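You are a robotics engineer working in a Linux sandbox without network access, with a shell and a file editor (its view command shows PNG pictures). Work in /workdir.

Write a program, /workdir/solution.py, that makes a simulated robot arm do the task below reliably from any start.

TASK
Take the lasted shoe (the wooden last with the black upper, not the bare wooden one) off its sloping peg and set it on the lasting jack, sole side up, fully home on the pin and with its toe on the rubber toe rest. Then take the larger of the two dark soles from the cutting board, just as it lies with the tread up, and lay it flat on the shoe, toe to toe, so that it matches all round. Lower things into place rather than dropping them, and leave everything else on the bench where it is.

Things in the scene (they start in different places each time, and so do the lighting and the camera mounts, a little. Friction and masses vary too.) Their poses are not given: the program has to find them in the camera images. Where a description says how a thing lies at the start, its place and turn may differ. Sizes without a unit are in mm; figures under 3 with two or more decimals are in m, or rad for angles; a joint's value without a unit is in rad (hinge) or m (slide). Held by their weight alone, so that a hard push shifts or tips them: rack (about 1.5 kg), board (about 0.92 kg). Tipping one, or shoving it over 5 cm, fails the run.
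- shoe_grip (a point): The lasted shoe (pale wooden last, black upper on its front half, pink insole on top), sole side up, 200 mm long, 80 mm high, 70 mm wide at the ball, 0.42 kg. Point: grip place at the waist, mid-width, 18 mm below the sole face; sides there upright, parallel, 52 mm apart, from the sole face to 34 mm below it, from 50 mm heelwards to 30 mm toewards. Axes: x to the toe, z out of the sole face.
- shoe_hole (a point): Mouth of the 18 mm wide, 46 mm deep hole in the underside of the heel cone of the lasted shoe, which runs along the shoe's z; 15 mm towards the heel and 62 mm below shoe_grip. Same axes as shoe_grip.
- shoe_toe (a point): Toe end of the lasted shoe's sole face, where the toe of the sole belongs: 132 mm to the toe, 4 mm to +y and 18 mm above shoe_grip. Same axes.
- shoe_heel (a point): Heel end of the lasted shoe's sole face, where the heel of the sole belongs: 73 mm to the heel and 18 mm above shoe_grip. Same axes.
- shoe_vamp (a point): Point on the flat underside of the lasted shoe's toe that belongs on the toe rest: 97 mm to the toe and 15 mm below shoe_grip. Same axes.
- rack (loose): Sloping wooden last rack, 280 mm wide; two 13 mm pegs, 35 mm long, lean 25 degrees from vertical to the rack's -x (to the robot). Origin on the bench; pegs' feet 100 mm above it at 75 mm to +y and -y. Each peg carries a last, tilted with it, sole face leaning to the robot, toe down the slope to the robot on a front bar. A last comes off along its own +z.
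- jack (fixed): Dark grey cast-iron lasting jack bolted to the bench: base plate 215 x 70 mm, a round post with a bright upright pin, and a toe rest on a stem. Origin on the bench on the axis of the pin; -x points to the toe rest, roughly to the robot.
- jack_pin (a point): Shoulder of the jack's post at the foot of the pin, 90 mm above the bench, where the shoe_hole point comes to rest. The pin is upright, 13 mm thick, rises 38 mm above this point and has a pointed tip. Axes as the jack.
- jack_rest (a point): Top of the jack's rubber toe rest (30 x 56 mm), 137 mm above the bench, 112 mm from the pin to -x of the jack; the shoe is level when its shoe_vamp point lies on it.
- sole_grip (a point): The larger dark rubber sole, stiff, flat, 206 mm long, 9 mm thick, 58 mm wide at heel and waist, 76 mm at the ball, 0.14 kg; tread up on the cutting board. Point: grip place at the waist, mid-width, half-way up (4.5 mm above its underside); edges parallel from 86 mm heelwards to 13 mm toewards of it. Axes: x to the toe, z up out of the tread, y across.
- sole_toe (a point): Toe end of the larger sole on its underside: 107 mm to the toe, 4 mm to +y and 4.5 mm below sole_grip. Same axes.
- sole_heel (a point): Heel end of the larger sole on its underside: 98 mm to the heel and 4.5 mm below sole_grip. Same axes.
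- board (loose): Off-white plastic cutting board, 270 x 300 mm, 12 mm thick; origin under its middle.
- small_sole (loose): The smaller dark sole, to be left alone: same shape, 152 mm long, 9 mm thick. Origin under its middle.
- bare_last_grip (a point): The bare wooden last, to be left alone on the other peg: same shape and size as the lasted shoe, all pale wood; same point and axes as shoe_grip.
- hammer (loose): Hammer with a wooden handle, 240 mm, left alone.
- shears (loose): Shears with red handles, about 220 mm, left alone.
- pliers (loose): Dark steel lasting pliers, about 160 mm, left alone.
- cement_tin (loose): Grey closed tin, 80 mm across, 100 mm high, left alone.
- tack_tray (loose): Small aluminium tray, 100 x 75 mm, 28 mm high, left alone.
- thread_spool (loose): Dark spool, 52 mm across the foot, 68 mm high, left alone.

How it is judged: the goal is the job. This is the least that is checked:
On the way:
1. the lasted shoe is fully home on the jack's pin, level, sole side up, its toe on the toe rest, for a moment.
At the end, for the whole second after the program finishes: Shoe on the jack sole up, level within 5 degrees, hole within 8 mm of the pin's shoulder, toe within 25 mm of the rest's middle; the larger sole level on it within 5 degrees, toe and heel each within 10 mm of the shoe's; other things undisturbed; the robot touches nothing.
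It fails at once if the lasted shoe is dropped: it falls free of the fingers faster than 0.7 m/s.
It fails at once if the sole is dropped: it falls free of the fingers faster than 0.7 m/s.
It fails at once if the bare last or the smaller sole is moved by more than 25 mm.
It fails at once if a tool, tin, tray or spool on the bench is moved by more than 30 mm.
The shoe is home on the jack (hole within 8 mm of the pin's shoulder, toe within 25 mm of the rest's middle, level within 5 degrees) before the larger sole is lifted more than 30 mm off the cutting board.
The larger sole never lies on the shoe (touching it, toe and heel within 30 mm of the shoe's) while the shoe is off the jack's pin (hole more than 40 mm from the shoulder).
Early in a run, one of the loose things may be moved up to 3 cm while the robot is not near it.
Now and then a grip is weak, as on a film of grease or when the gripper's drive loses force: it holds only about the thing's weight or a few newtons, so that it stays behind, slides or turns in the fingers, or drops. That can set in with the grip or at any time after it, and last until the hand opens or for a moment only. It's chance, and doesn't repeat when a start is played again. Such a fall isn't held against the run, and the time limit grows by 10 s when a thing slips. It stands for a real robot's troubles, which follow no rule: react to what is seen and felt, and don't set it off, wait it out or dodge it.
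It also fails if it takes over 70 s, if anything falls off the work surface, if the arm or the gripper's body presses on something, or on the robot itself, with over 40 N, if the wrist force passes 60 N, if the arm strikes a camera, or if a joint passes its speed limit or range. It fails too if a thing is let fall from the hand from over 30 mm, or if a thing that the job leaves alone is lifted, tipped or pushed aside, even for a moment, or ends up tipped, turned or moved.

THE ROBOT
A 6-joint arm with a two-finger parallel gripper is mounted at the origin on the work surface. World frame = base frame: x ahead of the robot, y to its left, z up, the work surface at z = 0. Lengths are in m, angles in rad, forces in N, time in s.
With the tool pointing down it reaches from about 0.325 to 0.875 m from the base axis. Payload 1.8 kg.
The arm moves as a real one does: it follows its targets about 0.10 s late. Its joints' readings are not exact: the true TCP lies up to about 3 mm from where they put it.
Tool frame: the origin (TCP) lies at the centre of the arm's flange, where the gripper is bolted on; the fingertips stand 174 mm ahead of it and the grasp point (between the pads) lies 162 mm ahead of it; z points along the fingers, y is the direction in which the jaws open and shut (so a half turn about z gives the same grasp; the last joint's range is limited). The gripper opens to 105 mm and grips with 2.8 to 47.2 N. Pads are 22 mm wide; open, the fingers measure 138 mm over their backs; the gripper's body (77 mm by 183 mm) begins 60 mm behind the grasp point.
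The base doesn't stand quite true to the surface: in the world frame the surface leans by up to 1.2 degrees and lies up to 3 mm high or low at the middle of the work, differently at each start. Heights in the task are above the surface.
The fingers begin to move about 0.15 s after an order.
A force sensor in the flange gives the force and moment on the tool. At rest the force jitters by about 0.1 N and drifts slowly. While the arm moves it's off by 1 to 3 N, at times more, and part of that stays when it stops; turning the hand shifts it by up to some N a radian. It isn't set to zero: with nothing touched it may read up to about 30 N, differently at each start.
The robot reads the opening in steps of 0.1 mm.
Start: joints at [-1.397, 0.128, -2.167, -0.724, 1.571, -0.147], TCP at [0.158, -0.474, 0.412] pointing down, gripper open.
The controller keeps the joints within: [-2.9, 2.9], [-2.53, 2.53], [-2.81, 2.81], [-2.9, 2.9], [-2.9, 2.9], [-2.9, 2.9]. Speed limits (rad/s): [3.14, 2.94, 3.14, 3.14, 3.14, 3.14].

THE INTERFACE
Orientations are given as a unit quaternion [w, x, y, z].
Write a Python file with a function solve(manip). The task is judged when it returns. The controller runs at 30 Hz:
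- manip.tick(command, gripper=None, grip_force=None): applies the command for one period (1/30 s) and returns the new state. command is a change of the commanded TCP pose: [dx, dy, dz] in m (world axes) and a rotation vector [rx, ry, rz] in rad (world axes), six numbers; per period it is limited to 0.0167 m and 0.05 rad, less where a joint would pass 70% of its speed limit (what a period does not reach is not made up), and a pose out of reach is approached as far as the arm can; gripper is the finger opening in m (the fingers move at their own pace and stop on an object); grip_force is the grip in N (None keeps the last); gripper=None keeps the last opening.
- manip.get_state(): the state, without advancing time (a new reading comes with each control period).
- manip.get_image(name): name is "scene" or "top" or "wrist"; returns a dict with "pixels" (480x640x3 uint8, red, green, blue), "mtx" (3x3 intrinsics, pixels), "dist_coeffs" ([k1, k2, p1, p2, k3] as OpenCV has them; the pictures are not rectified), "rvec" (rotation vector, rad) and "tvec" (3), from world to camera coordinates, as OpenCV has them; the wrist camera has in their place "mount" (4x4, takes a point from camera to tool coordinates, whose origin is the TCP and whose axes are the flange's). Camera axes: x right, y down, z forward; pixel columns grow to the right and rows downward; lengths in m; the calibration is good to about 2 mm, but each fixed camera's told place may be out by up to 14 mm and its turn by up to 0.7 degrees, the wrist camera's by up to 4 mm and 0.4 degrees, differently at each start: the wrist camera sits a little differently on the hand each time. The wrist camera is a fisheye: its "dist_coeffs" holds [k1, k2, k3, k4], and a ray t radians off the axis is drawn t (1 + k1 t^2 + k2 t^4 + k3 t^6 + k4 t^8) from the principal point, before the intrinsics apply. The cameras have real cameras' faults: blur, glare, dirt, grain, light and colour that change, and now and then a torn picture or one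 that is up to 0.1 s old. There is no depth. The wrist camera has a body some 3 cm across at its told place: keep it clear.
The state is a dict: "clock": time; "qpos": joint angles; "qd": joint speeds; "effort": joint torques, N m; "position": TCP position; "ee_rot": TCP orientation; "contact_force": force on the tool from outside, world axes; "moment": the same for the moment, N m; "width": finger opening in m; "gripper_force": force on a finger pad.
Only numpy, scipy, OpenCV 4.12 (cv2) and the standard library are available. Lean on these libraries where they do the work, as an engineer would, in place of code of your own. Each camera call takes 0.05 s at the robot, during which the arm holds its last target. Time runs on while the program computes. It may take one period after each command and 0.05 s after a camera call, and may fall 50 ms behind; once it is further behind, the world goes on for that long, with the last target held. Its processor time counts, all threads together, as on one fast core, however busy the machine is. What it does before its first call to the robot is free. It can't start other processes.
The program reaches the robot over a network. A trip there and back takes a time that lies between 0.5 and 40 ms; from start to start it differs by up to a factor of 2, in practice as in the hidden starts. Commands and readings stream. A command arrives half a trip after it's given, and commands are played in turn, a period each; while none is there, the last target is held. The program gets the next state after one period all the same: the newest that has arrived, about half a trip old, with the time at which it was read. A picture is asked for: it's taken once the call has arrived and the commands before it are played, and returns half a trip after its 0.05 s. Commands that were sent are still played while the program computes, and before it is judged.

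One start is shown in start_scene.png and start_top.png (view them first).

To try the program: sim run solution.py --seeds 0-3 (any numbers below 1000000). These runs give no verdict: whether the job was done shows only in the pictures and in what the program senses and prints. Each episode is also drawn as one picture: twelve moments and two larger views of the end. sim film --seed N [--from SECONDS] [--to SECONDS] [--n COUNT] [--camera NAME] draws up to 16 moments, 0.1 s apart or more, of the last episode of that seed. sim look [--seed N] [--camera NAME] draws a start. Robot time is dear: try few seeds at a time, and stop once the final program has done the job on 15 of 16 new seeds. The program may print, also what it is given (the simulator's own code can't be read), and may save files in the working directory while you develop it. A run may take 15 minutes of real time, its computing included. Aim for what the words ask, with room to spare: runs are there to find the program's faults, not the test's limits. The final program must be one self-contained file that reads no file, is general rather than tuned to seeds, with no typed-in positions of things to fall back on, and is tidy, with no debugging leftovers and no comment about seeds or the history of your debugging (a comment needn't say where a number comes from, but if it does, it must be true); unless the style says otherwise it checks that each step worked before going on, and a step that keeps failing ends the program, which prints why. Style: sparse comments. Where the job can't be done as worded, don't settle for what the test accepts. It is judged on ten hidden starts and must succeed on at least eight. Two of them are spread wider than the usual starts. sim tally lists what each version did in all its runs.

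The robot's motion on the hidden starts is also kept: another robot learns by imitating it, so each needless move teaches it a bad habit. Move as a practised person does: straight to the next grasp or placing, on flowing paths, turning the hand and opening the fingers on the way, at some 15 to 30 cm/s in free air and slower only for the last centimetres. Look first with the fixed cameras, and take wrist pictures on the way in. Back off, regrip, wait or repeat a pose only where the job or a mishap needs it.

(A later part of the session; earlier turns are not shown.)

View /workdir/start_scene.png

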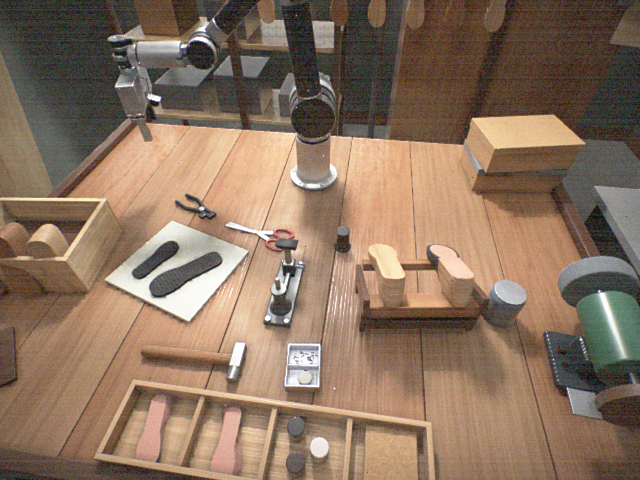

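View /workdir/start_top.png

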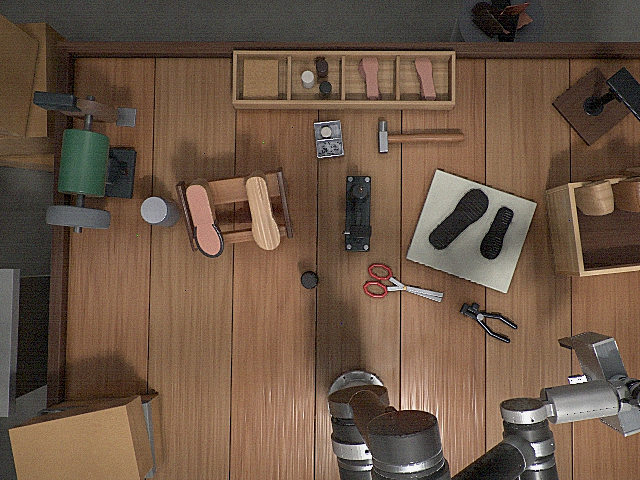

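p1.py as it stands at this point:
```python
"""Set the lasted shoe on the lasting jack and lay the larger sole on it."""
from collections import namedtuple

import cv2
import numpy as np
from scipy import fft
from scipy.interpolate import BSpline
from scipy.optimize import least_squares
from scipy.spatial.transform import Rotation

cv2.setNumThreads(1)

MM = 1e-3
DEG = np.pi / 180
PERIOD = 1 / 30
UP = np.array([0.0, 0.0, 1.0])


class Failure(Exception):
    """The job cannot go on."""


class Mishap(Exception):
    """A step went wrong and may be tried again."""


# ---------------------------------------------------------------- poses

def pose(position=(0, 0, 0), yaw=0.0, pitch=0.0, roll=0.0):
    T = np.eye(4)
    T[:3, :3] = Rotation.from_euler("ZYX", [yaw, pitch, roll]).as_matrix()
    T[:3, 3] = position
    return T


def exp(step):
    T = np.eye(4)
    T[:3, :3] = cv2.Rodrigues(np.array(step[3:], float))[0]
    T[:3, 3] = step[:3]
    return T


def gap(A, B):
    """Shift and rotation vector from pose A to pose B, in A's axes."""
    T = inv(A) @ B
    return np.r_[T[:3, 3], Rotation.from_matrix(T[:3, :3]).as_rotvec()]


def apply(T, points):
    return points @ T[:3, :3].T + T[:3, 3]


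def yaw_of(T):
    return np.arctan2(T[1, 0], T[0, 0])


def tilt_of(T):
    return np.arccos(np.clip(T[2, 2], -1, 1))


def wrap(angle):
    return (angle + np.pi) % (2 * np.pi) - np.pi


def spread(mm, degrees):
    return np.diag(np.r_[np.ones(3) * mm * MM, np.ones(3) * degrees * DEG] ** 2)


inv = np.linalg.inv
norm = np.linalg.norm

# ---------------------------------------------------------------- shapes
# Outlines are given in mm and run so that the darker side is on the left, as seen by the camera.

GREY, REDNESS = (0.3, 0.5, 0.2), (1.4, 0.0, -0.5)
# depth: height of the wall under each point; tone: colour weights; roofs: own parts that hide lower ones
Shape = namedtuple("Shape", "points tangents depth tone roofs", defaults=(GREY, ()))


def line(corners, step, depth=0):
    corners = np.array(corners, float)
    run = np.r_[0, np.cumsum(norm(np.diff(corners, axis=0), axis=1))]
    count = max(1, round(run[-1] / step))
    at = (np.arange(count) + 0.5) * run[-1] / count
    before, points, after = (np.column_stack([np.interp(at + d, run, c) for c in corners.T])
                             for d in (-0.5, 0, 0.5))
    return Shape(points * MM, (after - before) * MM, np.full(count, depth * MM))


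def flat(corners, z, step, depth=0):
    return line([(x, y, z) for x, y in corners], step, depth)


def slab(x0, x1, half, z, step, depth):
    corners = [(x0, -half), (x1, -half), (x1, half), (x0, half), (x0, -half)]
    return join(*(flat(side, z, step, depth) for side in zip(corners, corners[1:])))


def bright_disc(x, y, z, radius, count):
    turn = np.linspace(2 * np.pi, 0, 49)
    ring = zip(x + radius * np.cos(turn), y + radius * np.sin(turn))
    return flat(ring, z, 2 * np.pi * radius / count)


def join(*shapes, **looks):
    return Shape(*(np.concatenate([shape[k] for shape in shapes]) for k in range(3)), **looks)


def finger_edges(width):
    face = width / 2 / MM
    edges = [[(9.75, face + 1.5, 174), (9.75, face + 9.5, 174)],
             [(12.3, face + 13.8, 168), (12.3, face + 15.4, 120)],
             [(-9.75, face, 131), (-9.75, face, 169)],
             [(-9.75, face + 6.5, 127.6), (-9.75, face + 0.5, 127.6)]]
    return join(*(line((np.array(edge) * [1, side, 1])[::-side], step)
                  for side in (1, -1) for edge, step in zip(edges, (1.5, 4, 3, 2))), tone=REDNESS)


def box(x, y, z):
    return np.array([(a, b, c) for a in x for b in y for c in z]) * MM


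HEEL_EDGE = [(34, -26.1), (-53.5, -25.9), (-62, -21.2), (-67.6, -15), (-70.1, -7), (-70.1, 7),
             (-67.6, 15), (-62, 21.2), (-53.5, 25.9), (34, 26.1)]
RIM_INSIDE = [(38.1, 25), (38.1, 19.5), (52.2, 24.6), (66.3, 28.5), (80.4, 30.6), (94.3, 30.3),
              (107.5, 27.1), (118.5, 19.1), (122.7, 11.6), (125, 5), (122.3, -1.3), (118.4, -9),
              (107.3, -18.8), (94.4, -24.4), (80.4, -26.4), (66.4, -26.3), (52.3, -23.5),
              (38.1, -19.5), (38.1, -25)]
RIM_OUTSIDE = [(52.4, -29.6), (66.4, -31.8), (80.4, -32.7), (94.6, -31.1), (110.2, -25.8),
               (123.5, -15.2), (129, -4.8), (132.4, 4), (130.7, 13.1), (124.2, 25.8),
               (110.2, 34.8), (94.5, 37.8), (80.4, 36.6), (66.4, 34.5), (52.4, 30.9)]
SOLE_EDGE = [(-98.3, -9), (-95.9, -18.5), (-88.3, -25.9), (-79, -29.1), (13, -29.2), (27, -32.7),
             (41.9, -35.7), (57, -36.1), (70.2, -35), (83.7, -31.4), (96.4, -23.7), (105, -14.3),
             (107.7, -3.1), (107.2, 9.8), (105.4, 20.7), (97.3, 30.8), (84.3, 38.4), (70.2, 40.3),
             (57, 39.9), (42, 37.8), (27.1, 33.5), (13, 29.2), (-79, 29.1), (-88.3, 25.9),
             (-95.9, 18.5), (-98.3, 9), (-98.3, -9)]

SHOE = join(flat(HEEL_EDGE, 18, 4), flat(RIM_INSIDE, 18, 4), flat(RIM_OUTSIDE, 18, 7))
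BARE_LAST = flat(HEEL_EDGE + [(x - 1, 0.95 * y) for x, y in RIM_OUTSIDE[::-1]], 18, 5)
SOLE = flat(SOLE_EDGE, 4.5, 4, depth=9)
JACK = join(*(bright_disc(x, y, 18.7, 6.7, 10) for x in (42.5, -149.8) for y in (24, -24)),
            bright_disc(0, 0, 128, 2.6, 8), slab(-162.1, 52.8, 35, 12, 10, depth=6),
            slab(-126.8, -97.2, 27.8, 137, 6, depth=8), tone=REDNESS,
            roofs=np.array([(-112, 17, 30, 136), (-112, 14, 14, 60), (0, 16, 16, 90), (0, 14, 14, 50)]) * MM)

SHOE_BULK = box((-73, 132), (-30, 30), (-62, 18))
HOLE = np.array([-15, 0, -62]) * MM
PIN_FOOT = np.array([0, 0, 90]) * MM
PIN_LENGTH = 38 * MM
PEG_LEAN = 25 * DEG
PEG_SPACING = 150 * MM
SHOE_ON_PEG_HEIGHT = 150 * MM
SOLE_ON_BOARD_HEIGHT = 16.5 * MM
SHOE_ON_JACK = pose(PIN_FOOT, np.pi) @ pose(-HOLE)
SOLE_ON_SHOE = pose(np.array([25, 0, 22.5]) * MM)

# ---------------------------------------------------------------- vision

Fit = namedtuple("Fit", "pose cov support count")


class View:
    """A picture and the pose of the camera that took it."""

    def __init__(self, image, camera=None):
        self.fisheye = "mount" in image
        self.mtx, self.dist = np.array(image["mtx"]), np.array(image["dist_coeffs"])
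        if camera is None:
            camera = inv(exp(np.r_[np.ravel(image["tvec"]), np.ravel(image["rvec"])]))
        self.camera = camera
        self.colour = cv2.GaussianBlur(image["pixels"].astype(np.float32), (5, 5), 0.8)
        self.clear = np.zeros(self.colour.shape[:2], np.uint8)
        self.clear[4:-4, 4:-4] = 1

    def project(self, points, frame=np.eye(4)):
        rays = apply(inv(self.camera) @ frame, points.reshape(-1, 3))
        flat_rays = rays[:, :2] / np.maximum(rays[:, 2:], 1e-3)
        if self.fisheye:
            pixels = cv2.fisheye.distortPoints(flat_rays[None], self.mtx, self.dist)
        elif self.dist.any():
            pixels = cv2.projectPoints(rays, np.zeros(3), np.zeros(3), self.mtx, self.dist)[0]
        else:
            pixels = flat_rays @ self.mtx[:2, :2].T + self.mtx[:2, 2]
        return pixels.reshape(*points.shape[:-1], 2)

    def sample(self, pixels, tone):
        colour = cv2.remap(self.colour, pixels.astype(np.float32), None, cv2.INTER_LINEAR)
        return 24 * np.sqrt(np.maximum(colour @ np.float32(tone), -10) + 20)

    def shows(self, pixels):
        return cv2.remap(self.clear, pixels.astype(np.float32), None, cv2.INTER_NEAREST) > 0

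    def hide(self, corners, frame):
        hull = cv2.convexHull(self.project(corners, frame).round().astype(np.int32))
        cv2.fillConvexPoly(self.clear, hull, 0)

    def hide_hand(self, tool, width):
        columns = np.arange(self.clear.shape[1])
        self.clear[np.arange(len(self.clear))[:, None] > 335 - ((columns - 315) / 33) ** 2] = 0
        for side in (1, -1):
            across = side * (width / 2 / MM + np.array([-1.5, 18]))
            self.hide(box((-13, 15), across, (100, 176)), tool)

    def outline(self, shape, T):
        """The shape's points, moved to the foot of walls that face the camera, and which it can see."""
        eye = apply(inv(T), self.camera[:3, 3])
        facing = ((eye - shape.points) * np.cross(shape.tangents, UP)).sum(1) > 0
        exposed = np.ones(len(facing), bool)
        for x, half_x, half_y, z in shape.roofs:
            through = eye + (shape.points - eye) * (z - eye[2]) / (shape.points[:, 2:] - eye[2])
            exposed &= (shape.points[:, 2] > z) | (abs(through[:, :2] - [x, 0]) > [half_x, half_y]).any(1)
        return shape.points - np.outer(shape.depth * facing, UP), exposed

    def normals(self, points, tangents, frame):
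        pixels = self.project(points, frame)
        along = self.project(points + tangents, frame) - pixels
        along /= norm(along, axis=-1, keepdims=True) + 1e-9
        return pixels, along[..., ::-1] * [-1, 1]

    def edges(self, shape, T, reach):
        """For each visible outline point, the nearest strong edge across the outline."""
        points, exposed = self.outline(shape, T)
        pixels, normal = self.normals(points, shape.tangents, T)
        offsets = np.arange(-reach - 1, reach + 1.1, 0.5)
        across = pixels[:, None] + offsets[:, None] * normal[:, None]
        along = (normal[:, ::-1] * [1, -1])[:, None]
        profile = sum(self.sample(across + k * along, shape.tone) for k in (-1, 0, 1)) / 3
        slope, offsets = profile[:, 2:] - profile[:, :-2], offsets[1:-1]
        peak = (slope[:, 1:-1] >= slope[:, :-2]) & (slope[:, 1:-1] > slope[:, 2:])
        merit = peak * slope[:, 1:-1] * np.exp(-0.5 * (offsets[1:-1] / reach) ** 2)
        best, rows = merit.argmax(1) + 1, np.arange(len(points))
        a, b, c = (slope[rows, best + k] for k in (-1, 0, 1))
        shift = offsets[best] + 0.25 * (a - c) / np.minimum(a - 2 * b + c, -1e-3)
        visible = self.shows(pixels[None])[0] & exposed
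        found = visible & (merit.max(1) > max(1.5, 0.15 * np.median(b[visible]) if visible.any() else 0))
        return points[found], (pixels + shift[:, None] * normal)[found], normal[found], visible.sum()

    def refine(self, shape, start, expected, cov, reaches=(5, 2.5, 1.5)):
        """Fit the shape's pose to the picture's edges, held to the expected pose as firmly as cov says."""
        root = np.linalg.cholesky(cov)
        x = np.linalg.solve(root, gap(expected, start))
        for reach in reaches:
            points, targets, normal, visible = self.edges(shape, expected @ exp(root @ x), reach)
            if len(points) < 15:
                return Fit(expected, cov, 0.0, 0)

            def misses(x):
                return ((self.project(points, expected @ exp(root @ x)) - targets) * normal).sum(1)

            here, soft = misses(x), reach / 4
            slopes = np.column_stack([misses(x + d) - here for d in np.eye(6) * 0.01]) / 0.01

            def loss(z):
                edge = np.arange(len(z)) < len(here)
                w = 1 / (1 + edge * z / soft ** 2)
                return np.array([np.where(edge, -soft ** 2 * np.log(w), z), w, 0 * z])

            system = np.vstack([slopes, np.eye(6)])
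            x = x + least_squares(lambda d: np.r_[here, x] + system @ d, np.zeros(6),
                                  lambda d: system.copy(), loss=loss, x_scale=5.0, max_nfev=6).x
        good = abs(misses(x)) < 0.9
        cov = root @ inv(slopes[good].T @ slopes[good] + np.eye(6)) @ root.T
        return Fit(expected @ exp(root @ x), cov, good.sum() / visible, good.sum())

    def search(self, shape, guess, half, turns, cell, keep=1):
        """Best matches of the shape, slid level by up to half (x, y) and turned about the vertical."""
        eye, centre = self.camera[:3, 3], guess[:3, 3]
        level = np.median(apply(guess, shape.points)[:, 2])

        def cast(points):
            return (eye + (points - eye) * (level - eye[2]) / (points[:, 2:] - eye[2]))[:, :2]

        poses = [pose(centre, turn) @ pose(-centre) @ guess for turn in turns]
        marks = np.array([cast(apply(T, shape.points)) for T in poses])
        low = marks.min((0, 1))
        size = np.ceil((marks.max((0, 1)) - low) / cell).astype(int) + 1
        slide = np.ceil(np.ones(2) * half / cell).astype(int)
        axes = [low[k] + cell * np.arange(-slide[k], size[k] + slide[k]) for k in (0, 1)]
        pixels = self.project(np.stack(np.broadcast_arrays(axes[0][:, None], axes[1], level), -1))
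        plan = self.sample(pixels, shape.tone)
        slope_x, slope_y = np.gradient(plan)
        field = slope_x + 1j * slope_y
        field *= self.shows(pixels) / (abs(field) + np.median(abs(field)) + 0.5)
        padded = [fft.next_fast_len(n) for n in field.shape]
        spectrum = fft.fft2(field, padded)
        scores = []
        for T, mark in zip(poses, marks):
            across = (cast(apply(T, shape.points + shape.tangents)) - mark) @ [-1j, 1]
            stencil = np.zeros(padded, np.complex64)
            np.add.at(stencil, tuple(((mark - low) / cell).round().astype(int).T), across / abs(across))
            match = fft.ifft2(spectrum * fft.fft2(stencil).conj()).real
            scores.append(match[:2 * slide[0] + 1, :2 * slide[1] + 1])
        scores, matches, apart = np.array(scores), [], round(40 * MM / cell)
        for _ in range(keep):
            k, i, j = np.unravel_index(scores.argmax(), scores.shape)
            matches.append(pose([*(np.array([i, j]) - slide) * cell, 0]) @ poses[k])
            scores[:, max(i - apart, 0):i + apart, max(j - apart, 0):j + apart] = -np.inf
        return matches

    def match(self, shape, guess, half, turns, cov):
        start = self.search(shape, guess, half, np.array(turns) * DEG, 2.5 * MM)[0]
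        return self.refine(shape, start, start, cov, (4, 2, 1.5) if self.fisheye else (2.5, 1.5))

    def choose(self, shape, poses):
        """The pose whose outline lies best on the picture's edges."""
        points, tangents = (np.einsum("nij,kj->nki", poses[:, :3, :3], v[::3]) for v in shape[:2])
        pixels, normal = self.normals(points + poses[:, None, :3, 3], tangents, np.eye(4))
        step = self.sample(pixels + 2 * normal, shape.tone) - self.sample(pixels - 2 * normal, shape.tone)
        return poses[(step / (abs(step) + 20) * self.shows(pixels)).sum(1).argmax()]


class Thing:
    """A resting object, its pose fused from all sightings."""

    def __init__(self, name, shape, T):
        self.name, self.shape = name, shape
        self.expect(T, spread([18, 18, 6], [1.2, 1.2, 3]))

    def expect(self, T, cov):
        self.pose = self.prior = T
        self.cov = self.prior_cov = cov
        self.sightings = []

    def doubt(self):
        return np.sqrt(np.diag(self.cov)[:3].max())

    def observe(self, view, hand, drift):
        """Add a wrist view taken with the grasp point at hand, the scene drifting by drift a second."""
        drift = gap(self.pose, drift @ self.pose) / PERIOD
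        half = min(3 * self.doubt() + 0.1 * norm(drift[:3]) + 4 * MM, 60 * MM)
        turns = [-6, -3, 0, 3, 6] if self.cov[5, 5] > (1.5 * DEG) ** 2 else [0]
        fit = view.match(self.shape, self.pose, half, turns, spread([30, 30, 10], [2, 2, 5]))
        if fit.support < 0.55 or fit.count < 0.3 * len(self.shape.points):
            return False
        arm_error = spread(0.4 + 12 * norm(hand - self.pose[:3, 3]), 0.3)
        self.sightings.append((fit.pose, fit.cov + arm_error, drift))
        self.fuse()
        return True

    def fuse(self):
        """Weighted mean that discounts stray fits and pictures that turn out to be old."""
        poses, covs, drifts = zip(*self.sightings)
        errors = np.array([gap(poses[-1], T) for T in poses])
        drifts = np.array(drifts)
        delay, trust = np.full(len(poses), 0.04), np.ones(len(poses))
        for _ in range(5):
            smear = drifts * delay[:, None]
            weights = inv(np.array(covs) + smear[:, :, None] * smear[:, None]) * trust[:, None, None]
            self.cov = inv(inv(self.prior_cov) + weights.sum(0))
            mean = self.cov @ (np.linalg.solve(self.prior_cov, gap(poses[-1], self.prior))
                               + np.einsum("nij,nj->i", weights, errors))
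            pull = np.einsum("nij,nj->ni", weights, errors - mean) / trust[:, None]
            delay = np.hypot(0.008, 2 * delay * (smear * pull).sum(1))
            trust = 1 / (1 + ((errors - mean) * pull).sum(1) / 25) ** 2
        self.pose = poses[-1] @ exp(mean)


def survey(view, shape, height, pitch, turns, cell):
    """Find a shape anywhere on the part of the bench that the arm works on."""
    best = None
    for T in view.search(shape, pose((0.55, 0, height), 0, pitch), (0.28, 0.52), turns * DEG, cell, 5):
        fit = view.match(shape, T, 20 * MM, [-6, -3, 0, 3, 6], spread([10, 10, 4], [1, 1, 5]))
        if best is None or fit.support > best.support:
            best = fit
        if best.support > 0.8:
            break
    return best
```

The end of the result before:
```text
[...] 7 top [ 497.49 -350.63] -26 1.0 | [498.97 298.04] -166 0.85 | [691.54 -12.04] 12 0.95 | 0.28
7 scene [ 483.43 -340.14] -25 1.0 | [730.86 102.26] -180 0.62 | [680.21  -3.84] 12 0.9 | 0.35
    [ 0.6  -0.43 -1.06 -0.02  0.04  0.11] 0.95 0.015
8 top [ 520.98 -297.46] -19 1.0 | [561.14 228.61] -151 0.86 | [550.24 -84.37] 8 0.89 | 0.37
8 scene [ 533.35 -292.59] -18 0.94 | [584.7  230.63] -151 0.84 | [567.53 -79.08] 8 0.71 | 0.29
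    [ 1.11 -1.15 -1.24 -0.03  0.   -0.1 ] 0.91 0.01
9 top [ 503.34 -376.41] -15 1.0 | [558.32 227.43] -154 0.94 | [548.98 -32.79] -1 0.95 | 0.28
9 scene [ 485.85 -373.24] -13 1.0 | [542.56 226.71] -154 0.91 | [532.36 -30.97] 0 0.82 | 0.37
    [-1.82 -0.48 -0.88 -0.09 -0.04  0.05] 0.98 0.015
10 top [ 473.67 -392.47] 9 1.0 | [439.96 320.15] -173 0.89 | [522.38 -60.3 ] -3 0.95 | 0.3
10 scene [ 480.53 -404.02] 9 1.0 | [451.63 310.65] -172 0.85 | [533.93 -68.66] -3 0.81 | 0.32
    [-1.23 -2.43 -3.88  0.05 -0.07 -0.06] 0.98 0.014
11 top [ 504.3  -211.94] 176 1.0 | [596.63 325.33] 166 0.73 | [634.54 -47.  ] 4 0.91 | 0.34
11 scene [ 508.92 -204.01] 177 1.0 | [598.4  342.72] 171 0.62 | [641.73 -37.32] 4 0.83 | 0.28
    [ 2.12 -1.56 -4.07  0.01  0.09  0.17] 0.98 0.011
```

```bash
cd /workdir; python3 - <<'E'
s=open('p1.py').read()
s=s.replace("(1.4, 0.0, -0.5)","(1.6, 0.0, -0.8)")
a=s.index("def survey")
s=s[:a]+'''def pinkness(view, T):
    forepart = view.project(box((-40, 0, 60, 90), (-8, 0, 8), (18,)), T)[None]
    return float(np.median(view.sample(forepart, (0.5, 0, 0.5)) / view.sample(forepart, (0, 1, 0))) - 1)


def survey(view, shape, guess, half, turns, cell):
    """The best fit of a shape anywhere within half (x, y) of the guess."""
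    best, best_merit = None, -np.inf
    for T in view.search(shape, guess, half, turns * DEG, cell, keep=5):
        fit = view.match(shape, T, 20 * MM, [-6, -3, 0, 3, 6], spread([10, 10, 4], [1, 1, 5]))
        merit = fit.support + (2 * pinkness(view, fit.pose) if shape is SHOE else 0)
        if merit > best_merit:
            best, best_merit = fit, merit
        if merit > 0.85:
            break
    return best


# ---------------------------------------------------------------- arm
# The hand frame lies at the grasp point: z back along the fingers, x towards the wrist camera.
# A waypoint is its position, heading, pitch and roll.

FLANGE = pose((0, 0, 162 * MM), roll=np.pi)
SHOULDER_OFFSET = 73 * MM
WRIST_RANGE = 2.875
PICTURE_AGE = 0.054
PATH_METRIC = np.array([1, 1, 1, 0.2, 0.25, 0.25])
CRUISE, ACCELERATION = 0.28, 0.7


def base_angle(H):
    x, y, _ = apply(H, 0.2 * UP)
    return np.arctan2(y, x) - np.arcsin(SHOULDER_OFFSET / np.hypot(x, y))


def wrist_angle(H):
    return wrap(base_angle(H) - yaw_of(H))


def waypoint(H, back=0.0):
    _, pitch, roll = Rotation.from_matrix(H[:3, :3]).as_euler("ZYX")
    heading = base_angle(H) - np.clip(wrist_angle(H), -WRIST_RANGE, WRIST_RANGE)
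    return np.r_[apply(H, back * UP), heading, pitch, roll]


def shifted(point, shift):
    return point + np.r_[shift, 0, 0, 0]


def between(a, b, along, turned, height):
    return np.r_[a[:2] + along * (b - a)[:2], height, a[3:] + turned * (b - a)[3:]]


class Arm:
    def __init__(self, manip):
        self.manip = manip
        self.track = []
        self.note(manip.get_state())
        self.target = waypoint(self.hand)
        self.opening = self.squeeze = self.mount = None
        self.watch = lambda: None

    def note(self, state):
        w, x, y, z = state["ee_rot"]
        tool = exp(np.r_[state["position"], Rotation.from_quat([x, y, z, w]).as_rotvec()])
        self.state, self.hand = state, tool @ inv(FLANGE)
        self.force, self.width = np.array(state["contact_force"]), state["width"]
        self.track = self.track[-11:] + [(state["clock"], self.hand, self.force)]

    def usual_force(self):
        return np.median([force for _, _, force in self.track], axis=0)

    def step(self, target=None):
        target = self.target if target is None else target
        old, new = (pose(p[:3], *p[3:]) @ FLANGE for p in (self.target, target))
        turn = Rotation.from_matrix(new[:3, :3] @ old[:3, :3].T).as_rotvec()
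        command = np.r_[new[:3, 3] - old[:3, 3], turn]
        share = min(1, 0.016 / (norm(command[:3]) + 1e-12), 0.048 / (norm(turn) + 1e-12))
        self.target = self.target + share * (target - self.target)
        self.note(self.manip.tick(share * command, self.opening, self.squeeze))
        self.watch()

    def calibrate(self):
        """Find the wrist camera's true place on the hand from where it sees the fingers."""
        for _ in range(4):
            image = self.manip.get_image("wrist")
            told = inv(image["mount"])
            fit = View(image, np.eye(4)).refine(finger_edges(self.width), told, told,
                                                spread(2.5, 0.25), (9, 5, 2.5, 1.5))
            if fit.support > 0.65:
                self.mount = FLANGE @ inv(fit.pose)
                return
        self.mount = FLANGE @ image["mount"]

    def picture(self):
        """A wrist view, the hand's pose when it was taken, and the hand's motion in one period."""
        image = self.manip.get_image("wrist")
        then, before, _ = self.track[-1]
        self.note(self.manip.get_state())
        span = max(self.state["clock"] - then, PICTURE_AGE)
        rate = gap(before, self.hand) / span
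        hand = self.hand @ exp(-rate * PICTURE_AGE)
        view = View(image, hand @ self.mount)
        view.hide_hand(hand @ FLANGE, self.width)
        return view, hand, hand @ exp(rate * PERIOD) @ inv(hand)

    def glide(self, route, leave=0.05, arrive=0.02, onward=False, looks=(), look=None, ready=None):
        """Flow along the spline of route(), which may change as pictures come in.

        leave and arrive are the speeds near the ends; onward keeps that speed for the next move.
        look() is called at each distance in looks (negative: before the end). Until ready() holds,
        the hand goes no further than the last of them.
        """
        origin = self.target
        points = eased = np.array([origin, *route()])
        knots = np.r_[0, 0, np.linspace(0, 1, len(points) - 1), 1, 1]
        blend = BSpline(knots, np.eye(len(points)), 2)
        u = np.linspace(0, 1, 300)
        path = blend(u) @ points * PATH_METRIC
        steps = np.maximum(norm(np.diff(path, axis=0), axis=1), 1e-7)
        run = np.r_[0, np.cumsum(steps)]
        length = run[-1]
        bend = norm(np.diff(np.diff(path, axis=0) / steps[:, None], axis=0), axis=1) / steps[1:]
        limit = np.minimum.reduce([np.sqrt(1.0 / (np.pad(bend, 1) + 1e-6)).clip(0.04, CRUISE),
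                                   leave + 3.5 * run, arrive + 2.6 * (length - run)])
        limit = np.sqrt(np.minimum.accumulate((limit ** 2 + 2 * ACCELERATION * run)[::-1])[::-1]
                        - 2 * ACCELERATION * run)
        looks = sorted(min(max(d if d > 0 else length + d, 0), length) for d in looks)
        gate = looks[-1] if looks else length
        at = speed = retakes = 0
        while True:
            wanted = np.array([origin, *route()])
            if at >= length and (onward or abs(wanted - points).max() < 0.5 * MM):
                return
            eased = eased + 0.3 * (wanted - eased)
            points = points + 0.3 * (eased - points)
            end = length if ready is None or ready() else max(gate + 5 * MM, at)
            speed = min(speed + ACCELERATION * PERIOD, np.interp(at, run, limit),
                        np.sqrt(2 * ACCELERATION * (end - at)) if end < length else CRUISE)
            at = min(at + speed * PERIOD, end)
            self.step(blend(np.interp(at, run, u)) @ points)
            if norm(self.force - self.usual_force()) > 14:
                self.step(shifted(self.target, self.track[-2][1][:3, 3] - self.target[:3]))
                raise Mishap("the hand met something on the way")
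            if looks and at >= looks[0]:
                looks = [d for d in looks if d > at]
                look()
            elif at >= end and end < length:
                retakes += 1
                if retakes > 16:
                    raise Mishap("the wrist camera does not show the goal well enough")
                if retakes % 3 == 0:
                    look()

    def lower(self, axis, distance, speed_at, touch, landing):
        """Go down an axis, giving way sideways, until a touch in the last stretch or a block before it.

        Returns the distance left; speed_at maps that distance to a speed.
        """
        zero, blocks, stuck_at = self.usual_force(), 0, np.inf
        speed = speed_at(distance)
        while distance > 0:
            load = self.force - zero
            push = load @ axis
            side = load - push * axis
            give = side / (norm(side) + 1e-9) * np.clip(0.07 * (norm(side) - 3), 0, 0.7) * MM
            if push > touch:
                advance, speed = -0.8 * speed * 0.1 - 0.02 * MM * push, 0
                if distance > stuck_at - 1.5 * MM:
                    blocks += 1
                else:
                    blocks, stuck_at = 0, distance
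                if distance < landing or blocks > 14:
                    self.step(shifted(self.target, -advance * axis))
                    return distance - advance
            else:
                speed = min(speed + 0.2 * PERIOD, speed_at(distance))
                advance = min(speed * PERIOD, distance)
            distance -= advance
            self.step(shifted(self.target, give - advance * axis))
        return 0.0

    def close(self, force):
        self.opening, self.squeeze = 0.0, force
        for count in range(60):
            width = self.width
            self.step()
            if count > 6 and abs(self.width - width) < 0.25 * MM and self.state["gripper_force"] > 1:
                return

    def open(self, width):
        self.watch, self.opening = lambda: None, width
        for _ in range(45):
            self.step()
            if self.width > width - 6 * MM:
                return


# ---------------------------------------------------------------- job

Grip = namedtuple("Grip", "point waist opening force")
SHOE_GRIP = Grip(np.array([12, 0, -5]) * MM, 52 * MM, 80 * MM, 24.0)
SOLE_GRIP = Grip(np.array([0, 0, 9.3]) * MM, 58 * MM, 80 * MM, 20.0)
WORK_MIDDLE, WORK_HALF = (0.55, 0.0), (0.28, 0.52)
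SAFE_HEIGHT = 0.29
TRIES = 4


class Job:
    def __init__(self, manip):
        self.manip, self.arm = manip, Arm(manip)
        self.held = self.in_hand = None

    def run(self):
        self.arm.calibrate()
        self.find_things()
        self.persist(self.mount_shoe, self.find_shoe_again)
        self.persist(self.lay_sole, self.find_sole_again)
        print("Done: the shoe is home on the jack and the sole lies on it.")

    def persist(self, step, recover):
        for attempt in range(TRIES):
            try:
                if attempt:
                    recover()
                return step()
            except Mishap as mishap:
                why = mishap
                print(f"{self.arm.state['clock']:.1f} s: {why}")
        raise Failure(f"{TRIES} tries failed; at the last, {why}")

    def find_things(self):
        views = [View(self.manip.get_image("top"))]

        def find(name, shape, height, pitch, turns, cell):
            fits = []
            for k, camera in enumerate(("top", "scene", "top", "scene")):
                if k == len(views):
                    views.append(View(self.manip.get_image(camera)))
                fits.append(survey(views[k], shape, pose((*WORK_MIDDLE, height), 0, pitch),
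                                   WORK_HALF, turns, cell * MM))
                if fits[-1].support > (0.85 if shape is SOLE else 0.68):
                    break
            best = max(fits, key=lambda fit: fit.support)
            if best.support < 0.5:
                raise Failure(f"the fixed cameras do not show the {name}")
            return Thing(name, shape, pose((*best.pose[:2, 3], height), yaw_of(best.pose), pitch))

        self.sole = find("sole", SOLE, SOLE_ON_BOARD_HEIGHT, 0, np.arange(0, 360, 6), 5)
        views[0].hide(box((-110, 120), (-50, 50), (0,)), self.sole.pose)
        self.shoe = find("shoe", SHOE, SHOE_ON_PEG_HEIGHT, PEG_LEAN, np.arange(108, 253, 4), 3)
        self.jack = find("jack", JACK, 0, 0, np.arange(-72, 73, 4), 3)

        towards_jack = np.sign(gap(self.shoe.pose, self.jack.pose)[1])
        near, far = (views[0].match(BARE_LAST, self.shoe.pose @ pose((0, side * PEG_SPACING, 0)), 20 * MM,
                                    [-8, -4, 0, 4, 8], spread([10, 10, 4], [1, 1, 5])).support
                     for side in (towards_jack, -towards_jack))
        self.last_in_way = far < near + 0.15

    def look(self, *things):
        view, hand, drift = self.arm.picture()
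        seen = []
        if self.held:
            self.track_held(view, hand)
            view.hide(self.held.bulk, hand @ self.in_hand)
        for thing in things:
            seen.append(thing.observe(view, hand[:3, 3], drift))
        return all(seen)

    def track_held(self, view, hand):
        """Measure the held thing's pose in the hand, following it if it has slid or turned."""
        shape, T = self.held.shape, hand @ self.in_hand
        fit = view.refine(shape, T, T, spread([3, 1, 3], [1, 2, 1]), (4, 2, 1.5))
        if fit.support < 0.6:
            start = view.choose(shape, hand @ SLIPS @ self.in_hand)
            other = view.refine(shape, start, start, spread([5, 1, 5], [1.5, 5, 1.5]), (8, 4, 2, 1.5))
            if other.support > max(fit.support + 0.15, 0.6):
                fit = other
        self.held_seen = fit.support >= 0.5
        if self.held_seen:
            self.in_hand = inv(hand) @ fit.pose

    def take(self, thing, grip):
        arm = self.arm
        arm.close(grip.force)
        if abs(arm.width - grip.waist) > 5 * MM:
            raise Mishap(f"the fingers closed to {arm.width / MM:.0f} mm, not on the {thing.name}'s waist")
        self.held, self.in_hand = thing, inv(arm.hand) @ thing.pose
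        self.in_hand[1, 3] = 0

        def watch():
            if arm.width < grip.waist - 8 * MM:
                self.held, arm.watch = None, lambda: None
                raise Mishap(f"the {thing.name} slipped out of the fingers")

        arm.watch = watch

    def release(self, grip):
        T = self.arm.hand @ self.in_hand
        self.held.expect(T, spread(3, 1.5))
        self.held = None
        self.arm.open(grip.opening)

    def confirm(self, thing):
        if not any(self.look(thing) for _ in range(3)):
            raise Mishap(f"the {thing.name} is not where it was put")

    def mount_shoe(self):
        arm, shoe, jack = self.arm, self.shoe, self.jack
        start, grasp = arm.target, pose(SHOE_GRIP.point, np.pi)

        def to_shoe():
            H = shoe.pose @ grasp
            final = [waypoint(H, back) for back in (0.11, 0.05, 0)]
            if not far:
                return final[1:]
            middle = between(start, final[0], 0.5, 0.6, SAFE_HEIGHT)
            middle[:2] *= max(1, 0.5 / norm(middle[:2]))
            return [middle, waypoint(H, 0.16), *final[1:]]

        far = norm(start[:2] - shoe.pose[:2, 3]) > 0.2
        arm.opening = SHOE_GRIP.opening
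        arm.glide(to_shoe, leave=CRUISE, looks=(-0.40, -0.21, -0.10, -0.06),
                  look=lambda: self.look(shoe, jack), ready=lambda: shoe.doubt() < 3 * MM)
        self.take(shoe, SHOE_GRIP)
        self.look(jack)

        start, on_peg = arm.target, arm.hand @ self.in_hand
        lift = on_peg[:3, :3] @ [-0.03, 0, 1]
        height = SAFE_HEIGHT if self.last_in_way else 0.235
        entry = PIN_LENGTH + 6 * MM

        def seat():
            return jack.pose @ SHOE_ON_JACK @ inv(self.in_hand)

        def to_jack():
            end, up = waypoint(seat()), jack.pose[:3, 2]
            top = shifted(start, lift * max(0.075, (height - start[2]) / lift[2] * 0.8))
            return [shifted(start, lift * 0.02), shifted(start, lift * 0.065),
                    *([between(top, end, 0.12, 0.4, height + 0.01), between(top, end, 0.65, 0.9, height)]
                      if self.last_in_way else [between(top, end, 0.35, 0.7, height)]),
                    shifted(end, up * (entry + 0.035)), shifted(end, up * entry)]

        arm.glide(to_jack, leave=0.04, arrive=0.03, onward=True, looks=(0.025, -0.13, -0.09, -0.015),
                  look=lambda: self.look(jack), ready=lambda: jack.doubt() < 2.5 * MM)
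        spare = 5 * MM
        speeds = np.array([(0, 8, 16, 28, 36, 50), (12, 12, 45, 45, 30, 30)]) * MM
        left = arm.lower(jack.pose[:3, 2], entry + spare, lambda d: np.interp(d, *speeds), 5.0, 11 * MM)
        if left > 11 * MM:
            raise Mishap("the shoe does not go down on the pin")
        self.release(SHOE_GRIP)
        self.confirm(shoe)
        self.check_shoe()

    def check_shoe(self):
        off = gap(self.jack.pose @ SHOE_ON_JACK, self.shoe.pose)
        hole = norm(apply(self.shoe.pose, HOLE) - apply(self.jack.pose, PIN_FOOT))
        print(f"Shoe: hole {hole / MM:.1f} mm from the pin's foot, tilt {norm(off[3:5]) / DEG:.1f} deg, "
              f"turn {off[5] / DEG:.1f} deg")
        if hole > 6.5 * MM or norm(off[3:5]) > 3.5 * DEG or abs(off[5]) > 6 * DEG:
            raise Mishap("the shoe is not home on the jack")

    def sole_grasp(self):
        """The way round to grip the sole that leaves the wrist best able to lay it on the shoe."""
        def cost(grasp):
            pick, place = self.sole.pose @ grasp, self.shoe.pose @ SOLE_ON_SHOE @ grasp
            short = [max(abs(wrist_angle(H)) + margin - WRIST_RANGE, 0)
                     for H, margin in ((pick, 0.02), (place, 0))]
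            return short[0] > 0, short[1], abs(wrist_angle(pick)) + abs(wrist_angle(place))

        return min((pose(SOLE_GRIP.point, turn) for turn in (np.pi, 0)), key=cost)

    def lay_sole(self):
        arm, shoe, sole = self.arm, self.shoe, self.sole
        self.look(sole)
        start, grasp = arm.target, self.sole_grasp()
        final = 6 * MM

        def to_sole():
            H = sole.pose @ grasp
            end = waypoint(H, final)
            height = max(start[2], shoe.pose[2, 3] + 0.075)
            return [between(start, end, 0, 0, height), between(start, end, 0.5, 0.55, height),
                    between(start, end, 1, 1, max(end[2] + 0.11, min(height, end[2] + 0.2 * abs(end[3] - start[3]) / np.pi))), waypoint(H, 0.04), end]

        arm.glide(to_sole, leave=0.08, arrive=0.025, onward=True, looks=(-0.22, -0.12, -0.045),
                  look=lambda: self.look(sole), ready=lambda: sole.doubt() < 2.5 * MM)
        if arm.lower(sole.pose[:3, 2], final, lambda d: 0.012 + 2 * d, 4.0, np.inf):
            arm.step(shifted(arm.target, 1.2 * MM * UP))
        self.take(sole, SOLE_GRIP)
        self.look()

        start = arm.target
        height = shoe.pose[2, 3] + 0.085

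        def to_shoe():
            end, up = waypoint(shoe.pose @ SOLE_ON_SHOE @ inv(self.in_hand)), shoe.pose[:3, 2]
            return [shifted(start, 0.04 * UP), between(start, end, 0.1, 0.1, height),
                    between(start, end, 0.6, 0.85, height), shifted(end, 0.05 * up), shifted(end, final * up)]

        arm.glide(to_shoe, leave=0.06, arrive=0.02, onward=True, looks=(0.03, -0.15, -0.10, -0.02),
                  look=lambda: self.look(shoe))
        arm.lower(shoe.pose[:3, 2], final + 4 * MM, lambda d: np.interp(d / MM, (6, 10), (0.011, 0.02)), 3.0, np.inf)
        self.release(SOLE_GRIP)
        start = arm.target
        arm.glide(lambda: [shifted(start, 0.03 * UP), shifted(start, 0.07 * UP)], leave=0.08, arrive=0.08)
        self.confirm(sole)
        self.check_sole()

    def check_sole(self):
        off = inv(self.shoe.pose @ SOLE_ON_SHOE) @ self.sole.pose
        ends = np.array([(107, 4, -4.5), (-98, 0, -4.5)]) * MM
        toe, heel = norm(apply(off, ends) - ends, axis=1)
        print(f"Sole: toe {toe / MM:.1f} mm and heel {heel / MM:.1f} mm from the shoe's, "
              f"tilt {tilt_of(off) / DEG:.1f} deg")
        if max(toe, heel) > 5 * MM or tilt_of(off) > 3.5 * DEG:
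            raise Mishap("the sole does not match the shoe")

    def find_shoe_again(self):
        raise Failure("todo")

    def find_sole_again(self):
        raise Failure("todo")


def solve(manip):
    try:
        Job(manip).run()
    except Failure as failure:
        print(f"Stopped: {failure}")
'''
s=s.replace("""        self.name, self.shape = name, shape
""","""        self.name, self.shape = name, shape
        self.bulk = SHOE_BULK if shape is SHOE else SOLE_BULK
""")
s=s.replace("HOLE = np.array","SOLE_BULK = box((-101, 110), (-38, 42), (-5, 5))\nHOLE = np.array",1)
s=s.replace("# ---------------------------------------------------------------- vision","""SLIPS = np.array([pose((x * MM, 0, z * MM), 0, pitch * DEG) for x in range(-12, 13, 4)
                  for z in range(-24, 13, 4) for pitch in range(-40, 41, 4)])

# ---------------------------------------------------------------- vision""")
open('solution.py','w').write(s)
E
cat > harness.py <<'E'

import pickle as _pk, time as _t, os as _os
_solve=solve; _L=dict(st=[],im=[],ev=[])
np.set_printoptions(suppress=True,linewidth=200,precision=1)
_VERB=True
class _M:
    def __init__(s,m): s.m=m; s.fault=None
    def tick(s,c,g=None,f=None):
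        if _FAULT: f=_FAULT(s,g,f)
        st=s.m.tick(c,g,f); _L['st'].append((st,_J[0].arm.target.copy(),g)); return st
    def get_state(s): return s.m.get_state()
    def get_image(s,n):
        im=s.m.get_image(n); _L['im'].append((n,im,s.m.get_state())); return im
_J=[];_FAULT=None
def _fmt(T): return np.r_[T[:3,3]*1000,Rotation.from_matrix(T[:3,:3]).as_euler('ZYX',True)]
_i0=Job.__init__
def _init(s,m): _J.append(s); _i0(s,m)
Job.__init__=_init
_r0=View.refine;_last=[None]
def _ref(s,shape,*a,**k):
    f=_r0(s,shape,*a,**k);_last[0]=f;_L['ev'].append((len(_L['im'])-1,s.project(shape.points,f.pose),f.support));return f
View.refine=_ref
_o0=Thing.observe
def _obs(s,*a,**k):
    t=_t.process_time();r=_o0(s,*a,**k);f=_last[0]
    if _VERB: print('  %.2f #%d %s %s s%.2f n%d'%(_J[0].arm.state['clock'],len(_L['im'])-1,s.name,'ok' if r else 'NO',f.support,f.count),_fmt(f.pose),'->',_fmt(s.pose),'d%.1f %dms'%(s.doubt()*1e3,(_t.process_time()-t)*1e3))
    return r
Thing.observe=_obs
_h0=Job.track_held
def _th(s,*a,**k):
    t=_t.process_time()
    try: return _h0(s,*a,**k)
    finally:
        f=_last[0]
        if _VERB: print('  %.2f #%d held s%.2f n%d'%(s.arm.state['clock'],len(_L['im'])-1,f.support,f.count),_fmt(s.in_hand),'%dms'%((_t.process_time()-t)*1e3),'err',(s.arm.hand[:3,3]-s.arm.target[:3])*1e3)
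Job.track_held=_th
_l0=Arm.lower
def _lo(s,*a,**k):
    n=len(_L['st']);z=s.usual_force();r=_l0(s,*a,**k);F=np.array([x[0]['contact_force']-z for x in _L['st'][n:]] or [z*0])
    print('  %.2f lower left %.1f'%(s.state['clock'],r*1e3),'Fmax',abs(F).max(0));return r
Arm.lower=_lo
def solve(m):
    try: _solve(_M(m))
    finally:
        k='%06d'%(int(_L['im'][1][1]['rvec'][0]*1e7)%1000000); print('log',k,'inway',getattr(_J[0],'last_in_way',None),'q6',np.array([f(x[0]['qpos'][5] for x in _L['st']) for f in(min,max)])*57.3 if _L['st'] else 0); _pk.dump(_L,open(f'/workdir/d/r{k}.pkl','wb'))
E
cat > mk.sh <<'E'
cat solution.py harness.py > dev.py
E
sh mk.sh; sim run dev.py --seeds 0
```

```text
seed 0: ran (20.26 s, 0.24 s of it while the program computed)
  peaks (forces smoothed over 0.04 s; joint_speed as a share of its limit): {'wrist_N': 9.97, 'joint_speed': 0.53}
  printed:
      2.88 #2 shoe ok s0.93 n63 [ 546.1  287.1  156.7 -176.3   24.4   -4.5] -> [ 551.5  272.2  152.1 -178.1   24.9   -2.2] d14.5 15ms
      2.88 #2 jack ok s0.59 n65 [677.8 125.8   3.6  18.3  -0.3   1. ] -> [678.4 125.7   1.9  18.3  -0.3   0.9] d5.4 11ms
      3.60 #3 shoe ok s0.94 n80 [ 543.7  287.4  157.2 -178.8   26.4   -6.1] -> [ 545.7  286.5  155.4 -178.6   26.    -4. ] d3.9 15ms
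      3.60 #3 jack ok s0.64 n72 [675.4 127.    2.6  18.3   0.   -0.1] -> [676.9 126.5   1.8  18.3  -0.1   0.4] d3.9 16ms
      4.12 #4 shoe ok s0.90 n111 [ 542.1  288.   156.1 -178.6   25.9   -3.8] -> [ 543.2  287.8  155.7 -178.6   26.    -3.9] d1.9 17ms
      4.12 #4 jack ok s0.79 n93 [674.  127.4  -0.6  18.1  -0.2   1.4] -> [676.  126.7   1.2  18.2  -0.2   0.7] d3.1 14ms
      4.39 #5 shoe ok s0.94 n92 [ 543.3  288.5  151.9 -178.7   24.7   -3.3] -> [ 542.8  288.   155.3 -178.7   25.9   -3.8] d1.8 11ms
      4.39 #5 jack ok s0.82 n98 [674.2 127.3  -2.4  18.   -0.1   1.7] -> [675.4 126.8   0.4  18.1  -0.1   1.1] d2.6 7ms
      5.65 #6 held s0.86 n30 [  10.6    1.     1.3 -179.6   -1.2    0.3] 8ms err [ 0.4 -0.3  1.1]
      5.65 #6 jack ok s0.80 n101 [674.4 126.2  -0.8  17.9  -0.3   1.8] -> [675.1 126.6   0.   18.1  -0.2   1.2] d2.2 16ms
      6.08 #7 held s0.91 n32 [  10.5    1.1    1.3 -179.7   -1.3    0.4] 8ms err [ 4.2 -1.1 -4. ]
      6.08 #7 jack ok s0.77 n97 [674.6 126.2  -2.1  17.8  -0.3   1.8] -> [674.9 126.4  -0.5  18.   -0.2   1.4] d1.9 11ms
      6.97 #8 held s0.83 n29 [  10.4    1.1    0.9 -179.4   -1.3    0.5] 8ms err [-11.7  10.7   2.8]
      6.97 #8 jack ok s0.73 n79 [676.9 121.2  -1.4  17.7   0.3   1.2] -> [675.  125.8  -0.8  17.9  -0.2   1.4] d1.8 11ms
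      7.16 #9 held s0.77 n27 [  10.6    1.2    0.8 -179.8   -1.1    0.6] 12ms err [-12.1  11.4   5.8]
      7.16 #9 jack ok s0.69 n46 [676.3 126.5  -3.1  17.6  -2.2   0.7] -> [675.4 125.3  -0.9  17.9  -0.2   1.3] d1.8 19ms
      7.72 #10 held s0.91 n31 [  10.3    1.3    1.  -179.7   -1.3    0.6] 28ms err [-2.4  2.   3.5]
      7.72 #10 jack NO s0.00 n0 [692.9 122.8  -0.9  17.9  -0.2   1.3] -> [675.4 125.3  -0.9  17.9  -0.2   1.3] d1.8 11ms
      10.19 lower left 6.3 Fmax [4.2 8.7 6.5]
      10.58 #11 shoe ok s0.90 n54 [ 661.3  122.3  151.9 -162.6    0.4   -1. ] -> [ 661.2  122.4  152.  -162.6    0.4   -1.1] d0.8 18ms
    Shoe: hole 4.9 mm from the pin's foot, tilt 0.3 deg, turn -0.5 deg
      10.64 #12 sole NO s0.00 n0 [ 569.4 -166.9   16.5  174.5    0.     0. ] -> [ 521.9 -206.9   16.5  171.5    0.     0. ] d18.0 8ms
      12.04 #13 sole ok s0.92 n66 [ 514.  -207.9    3.8  170.2   -0.5   -0.9] -> [ 519.9 -197.4    9.7  171.2   -0.3   -0.5] d11.6 15ms
      12.43 #14 sole ok s0.91 n91 [ 516.8 -204.7   10.5  170.8   -2.6   -0.3] -> [ 516.7 -203.9   10.7  170.7   -1.2   -0.5] d2.9 15ms
      12.90 #15 sole ok s1.00 n101 [ 517.1 -204.4   13.3  171.4   -1.1   -0.7] -> [ 516.9 -204.1   12.   171.1   -1.    -0.5] d1.9 18ms
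      13.87 lower left 1.7 Fmax [4.4 2.5 9.2]
      14.32 #16 held s0.98 n53 [   1.4    0.4   -8.6 -179.6    0.6   -0.1] 8ms err [-0.2  0.1 -0.7]
      14.75 #17 held s0.98 n54 [   1.3    0.3   -8.6 -179.5    0.4   -0.1] 12ms err [ 2.1 -3.8 -5.9]
      14.75 #17 shoe NO s0.00 n0 [ 638.7   99.9  152.  -162.6    0.4   -1.1] -> [ 661.2  122.4  152.  -162.6    0.4   -1.1] d0.8 4ms
      16.12 #18 held s0.64 n36 [   1.8    0.3   -8.9 -179.5    0.9   -0.1] 12ms err [ -5.2 -17.5   5.2]
      16.12 #18 shoe NO s0.52 n74 [ 663.2  122.5  156.3 -162.3    1.2   -3.7] -> [ 661.2  122.4  152.  -162.6    0.4   -1.1] d0.8 15ms
      16.34 #19 held s0.64 n35 [   1.5    0.4   -8.8 -179.6    1.4   -0.1] 7ms err [ -4.8 -18.3   5. ]
      16.34 #19 shoe NO s0.54 n50 [ 664.1  124.4  153.  -161.9   -0.7   -2.7] -> [ 661.2  122.4  152.  -162.6    0.4   -1.1] d0.8 12ms
      16.90 #20 held s0.70 n39 [   1.3    0.5   -9.1 -179.6    1.5   -0.1] 12ms err [-1.8 -2.2  1.6]
      16.90 #20 shoe NO s0.00 n0 [ 646.2  127.4  152.  -162.6    0.4   -1.1] -> [ 661.2  122.4  152.  -162.6    0.4   -1.1] d0.8 3ms
      17.97 lower left 3.5 Fmax [2.7 0.9 5.7]
      18.96 #21 sole ok s0.77 n82 [ 638.6  114.6  174.5 -162.6    0.5   -0.9] -> [ 638.6  114.5  174.7 -162.6    0.6   -0.9] d1.4 8ms
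    Sole: toe 1.2 mm and heel 1.4 mm from the shoe's, tilt 0.2 deg
    Done: the shoe is home on the jack and the sole lies on it.
    log 713337 inway False q6 [-20.6  20.3]
seed 0 drawn, picture: /workdir/pics/film_15_0.png
1 run
```

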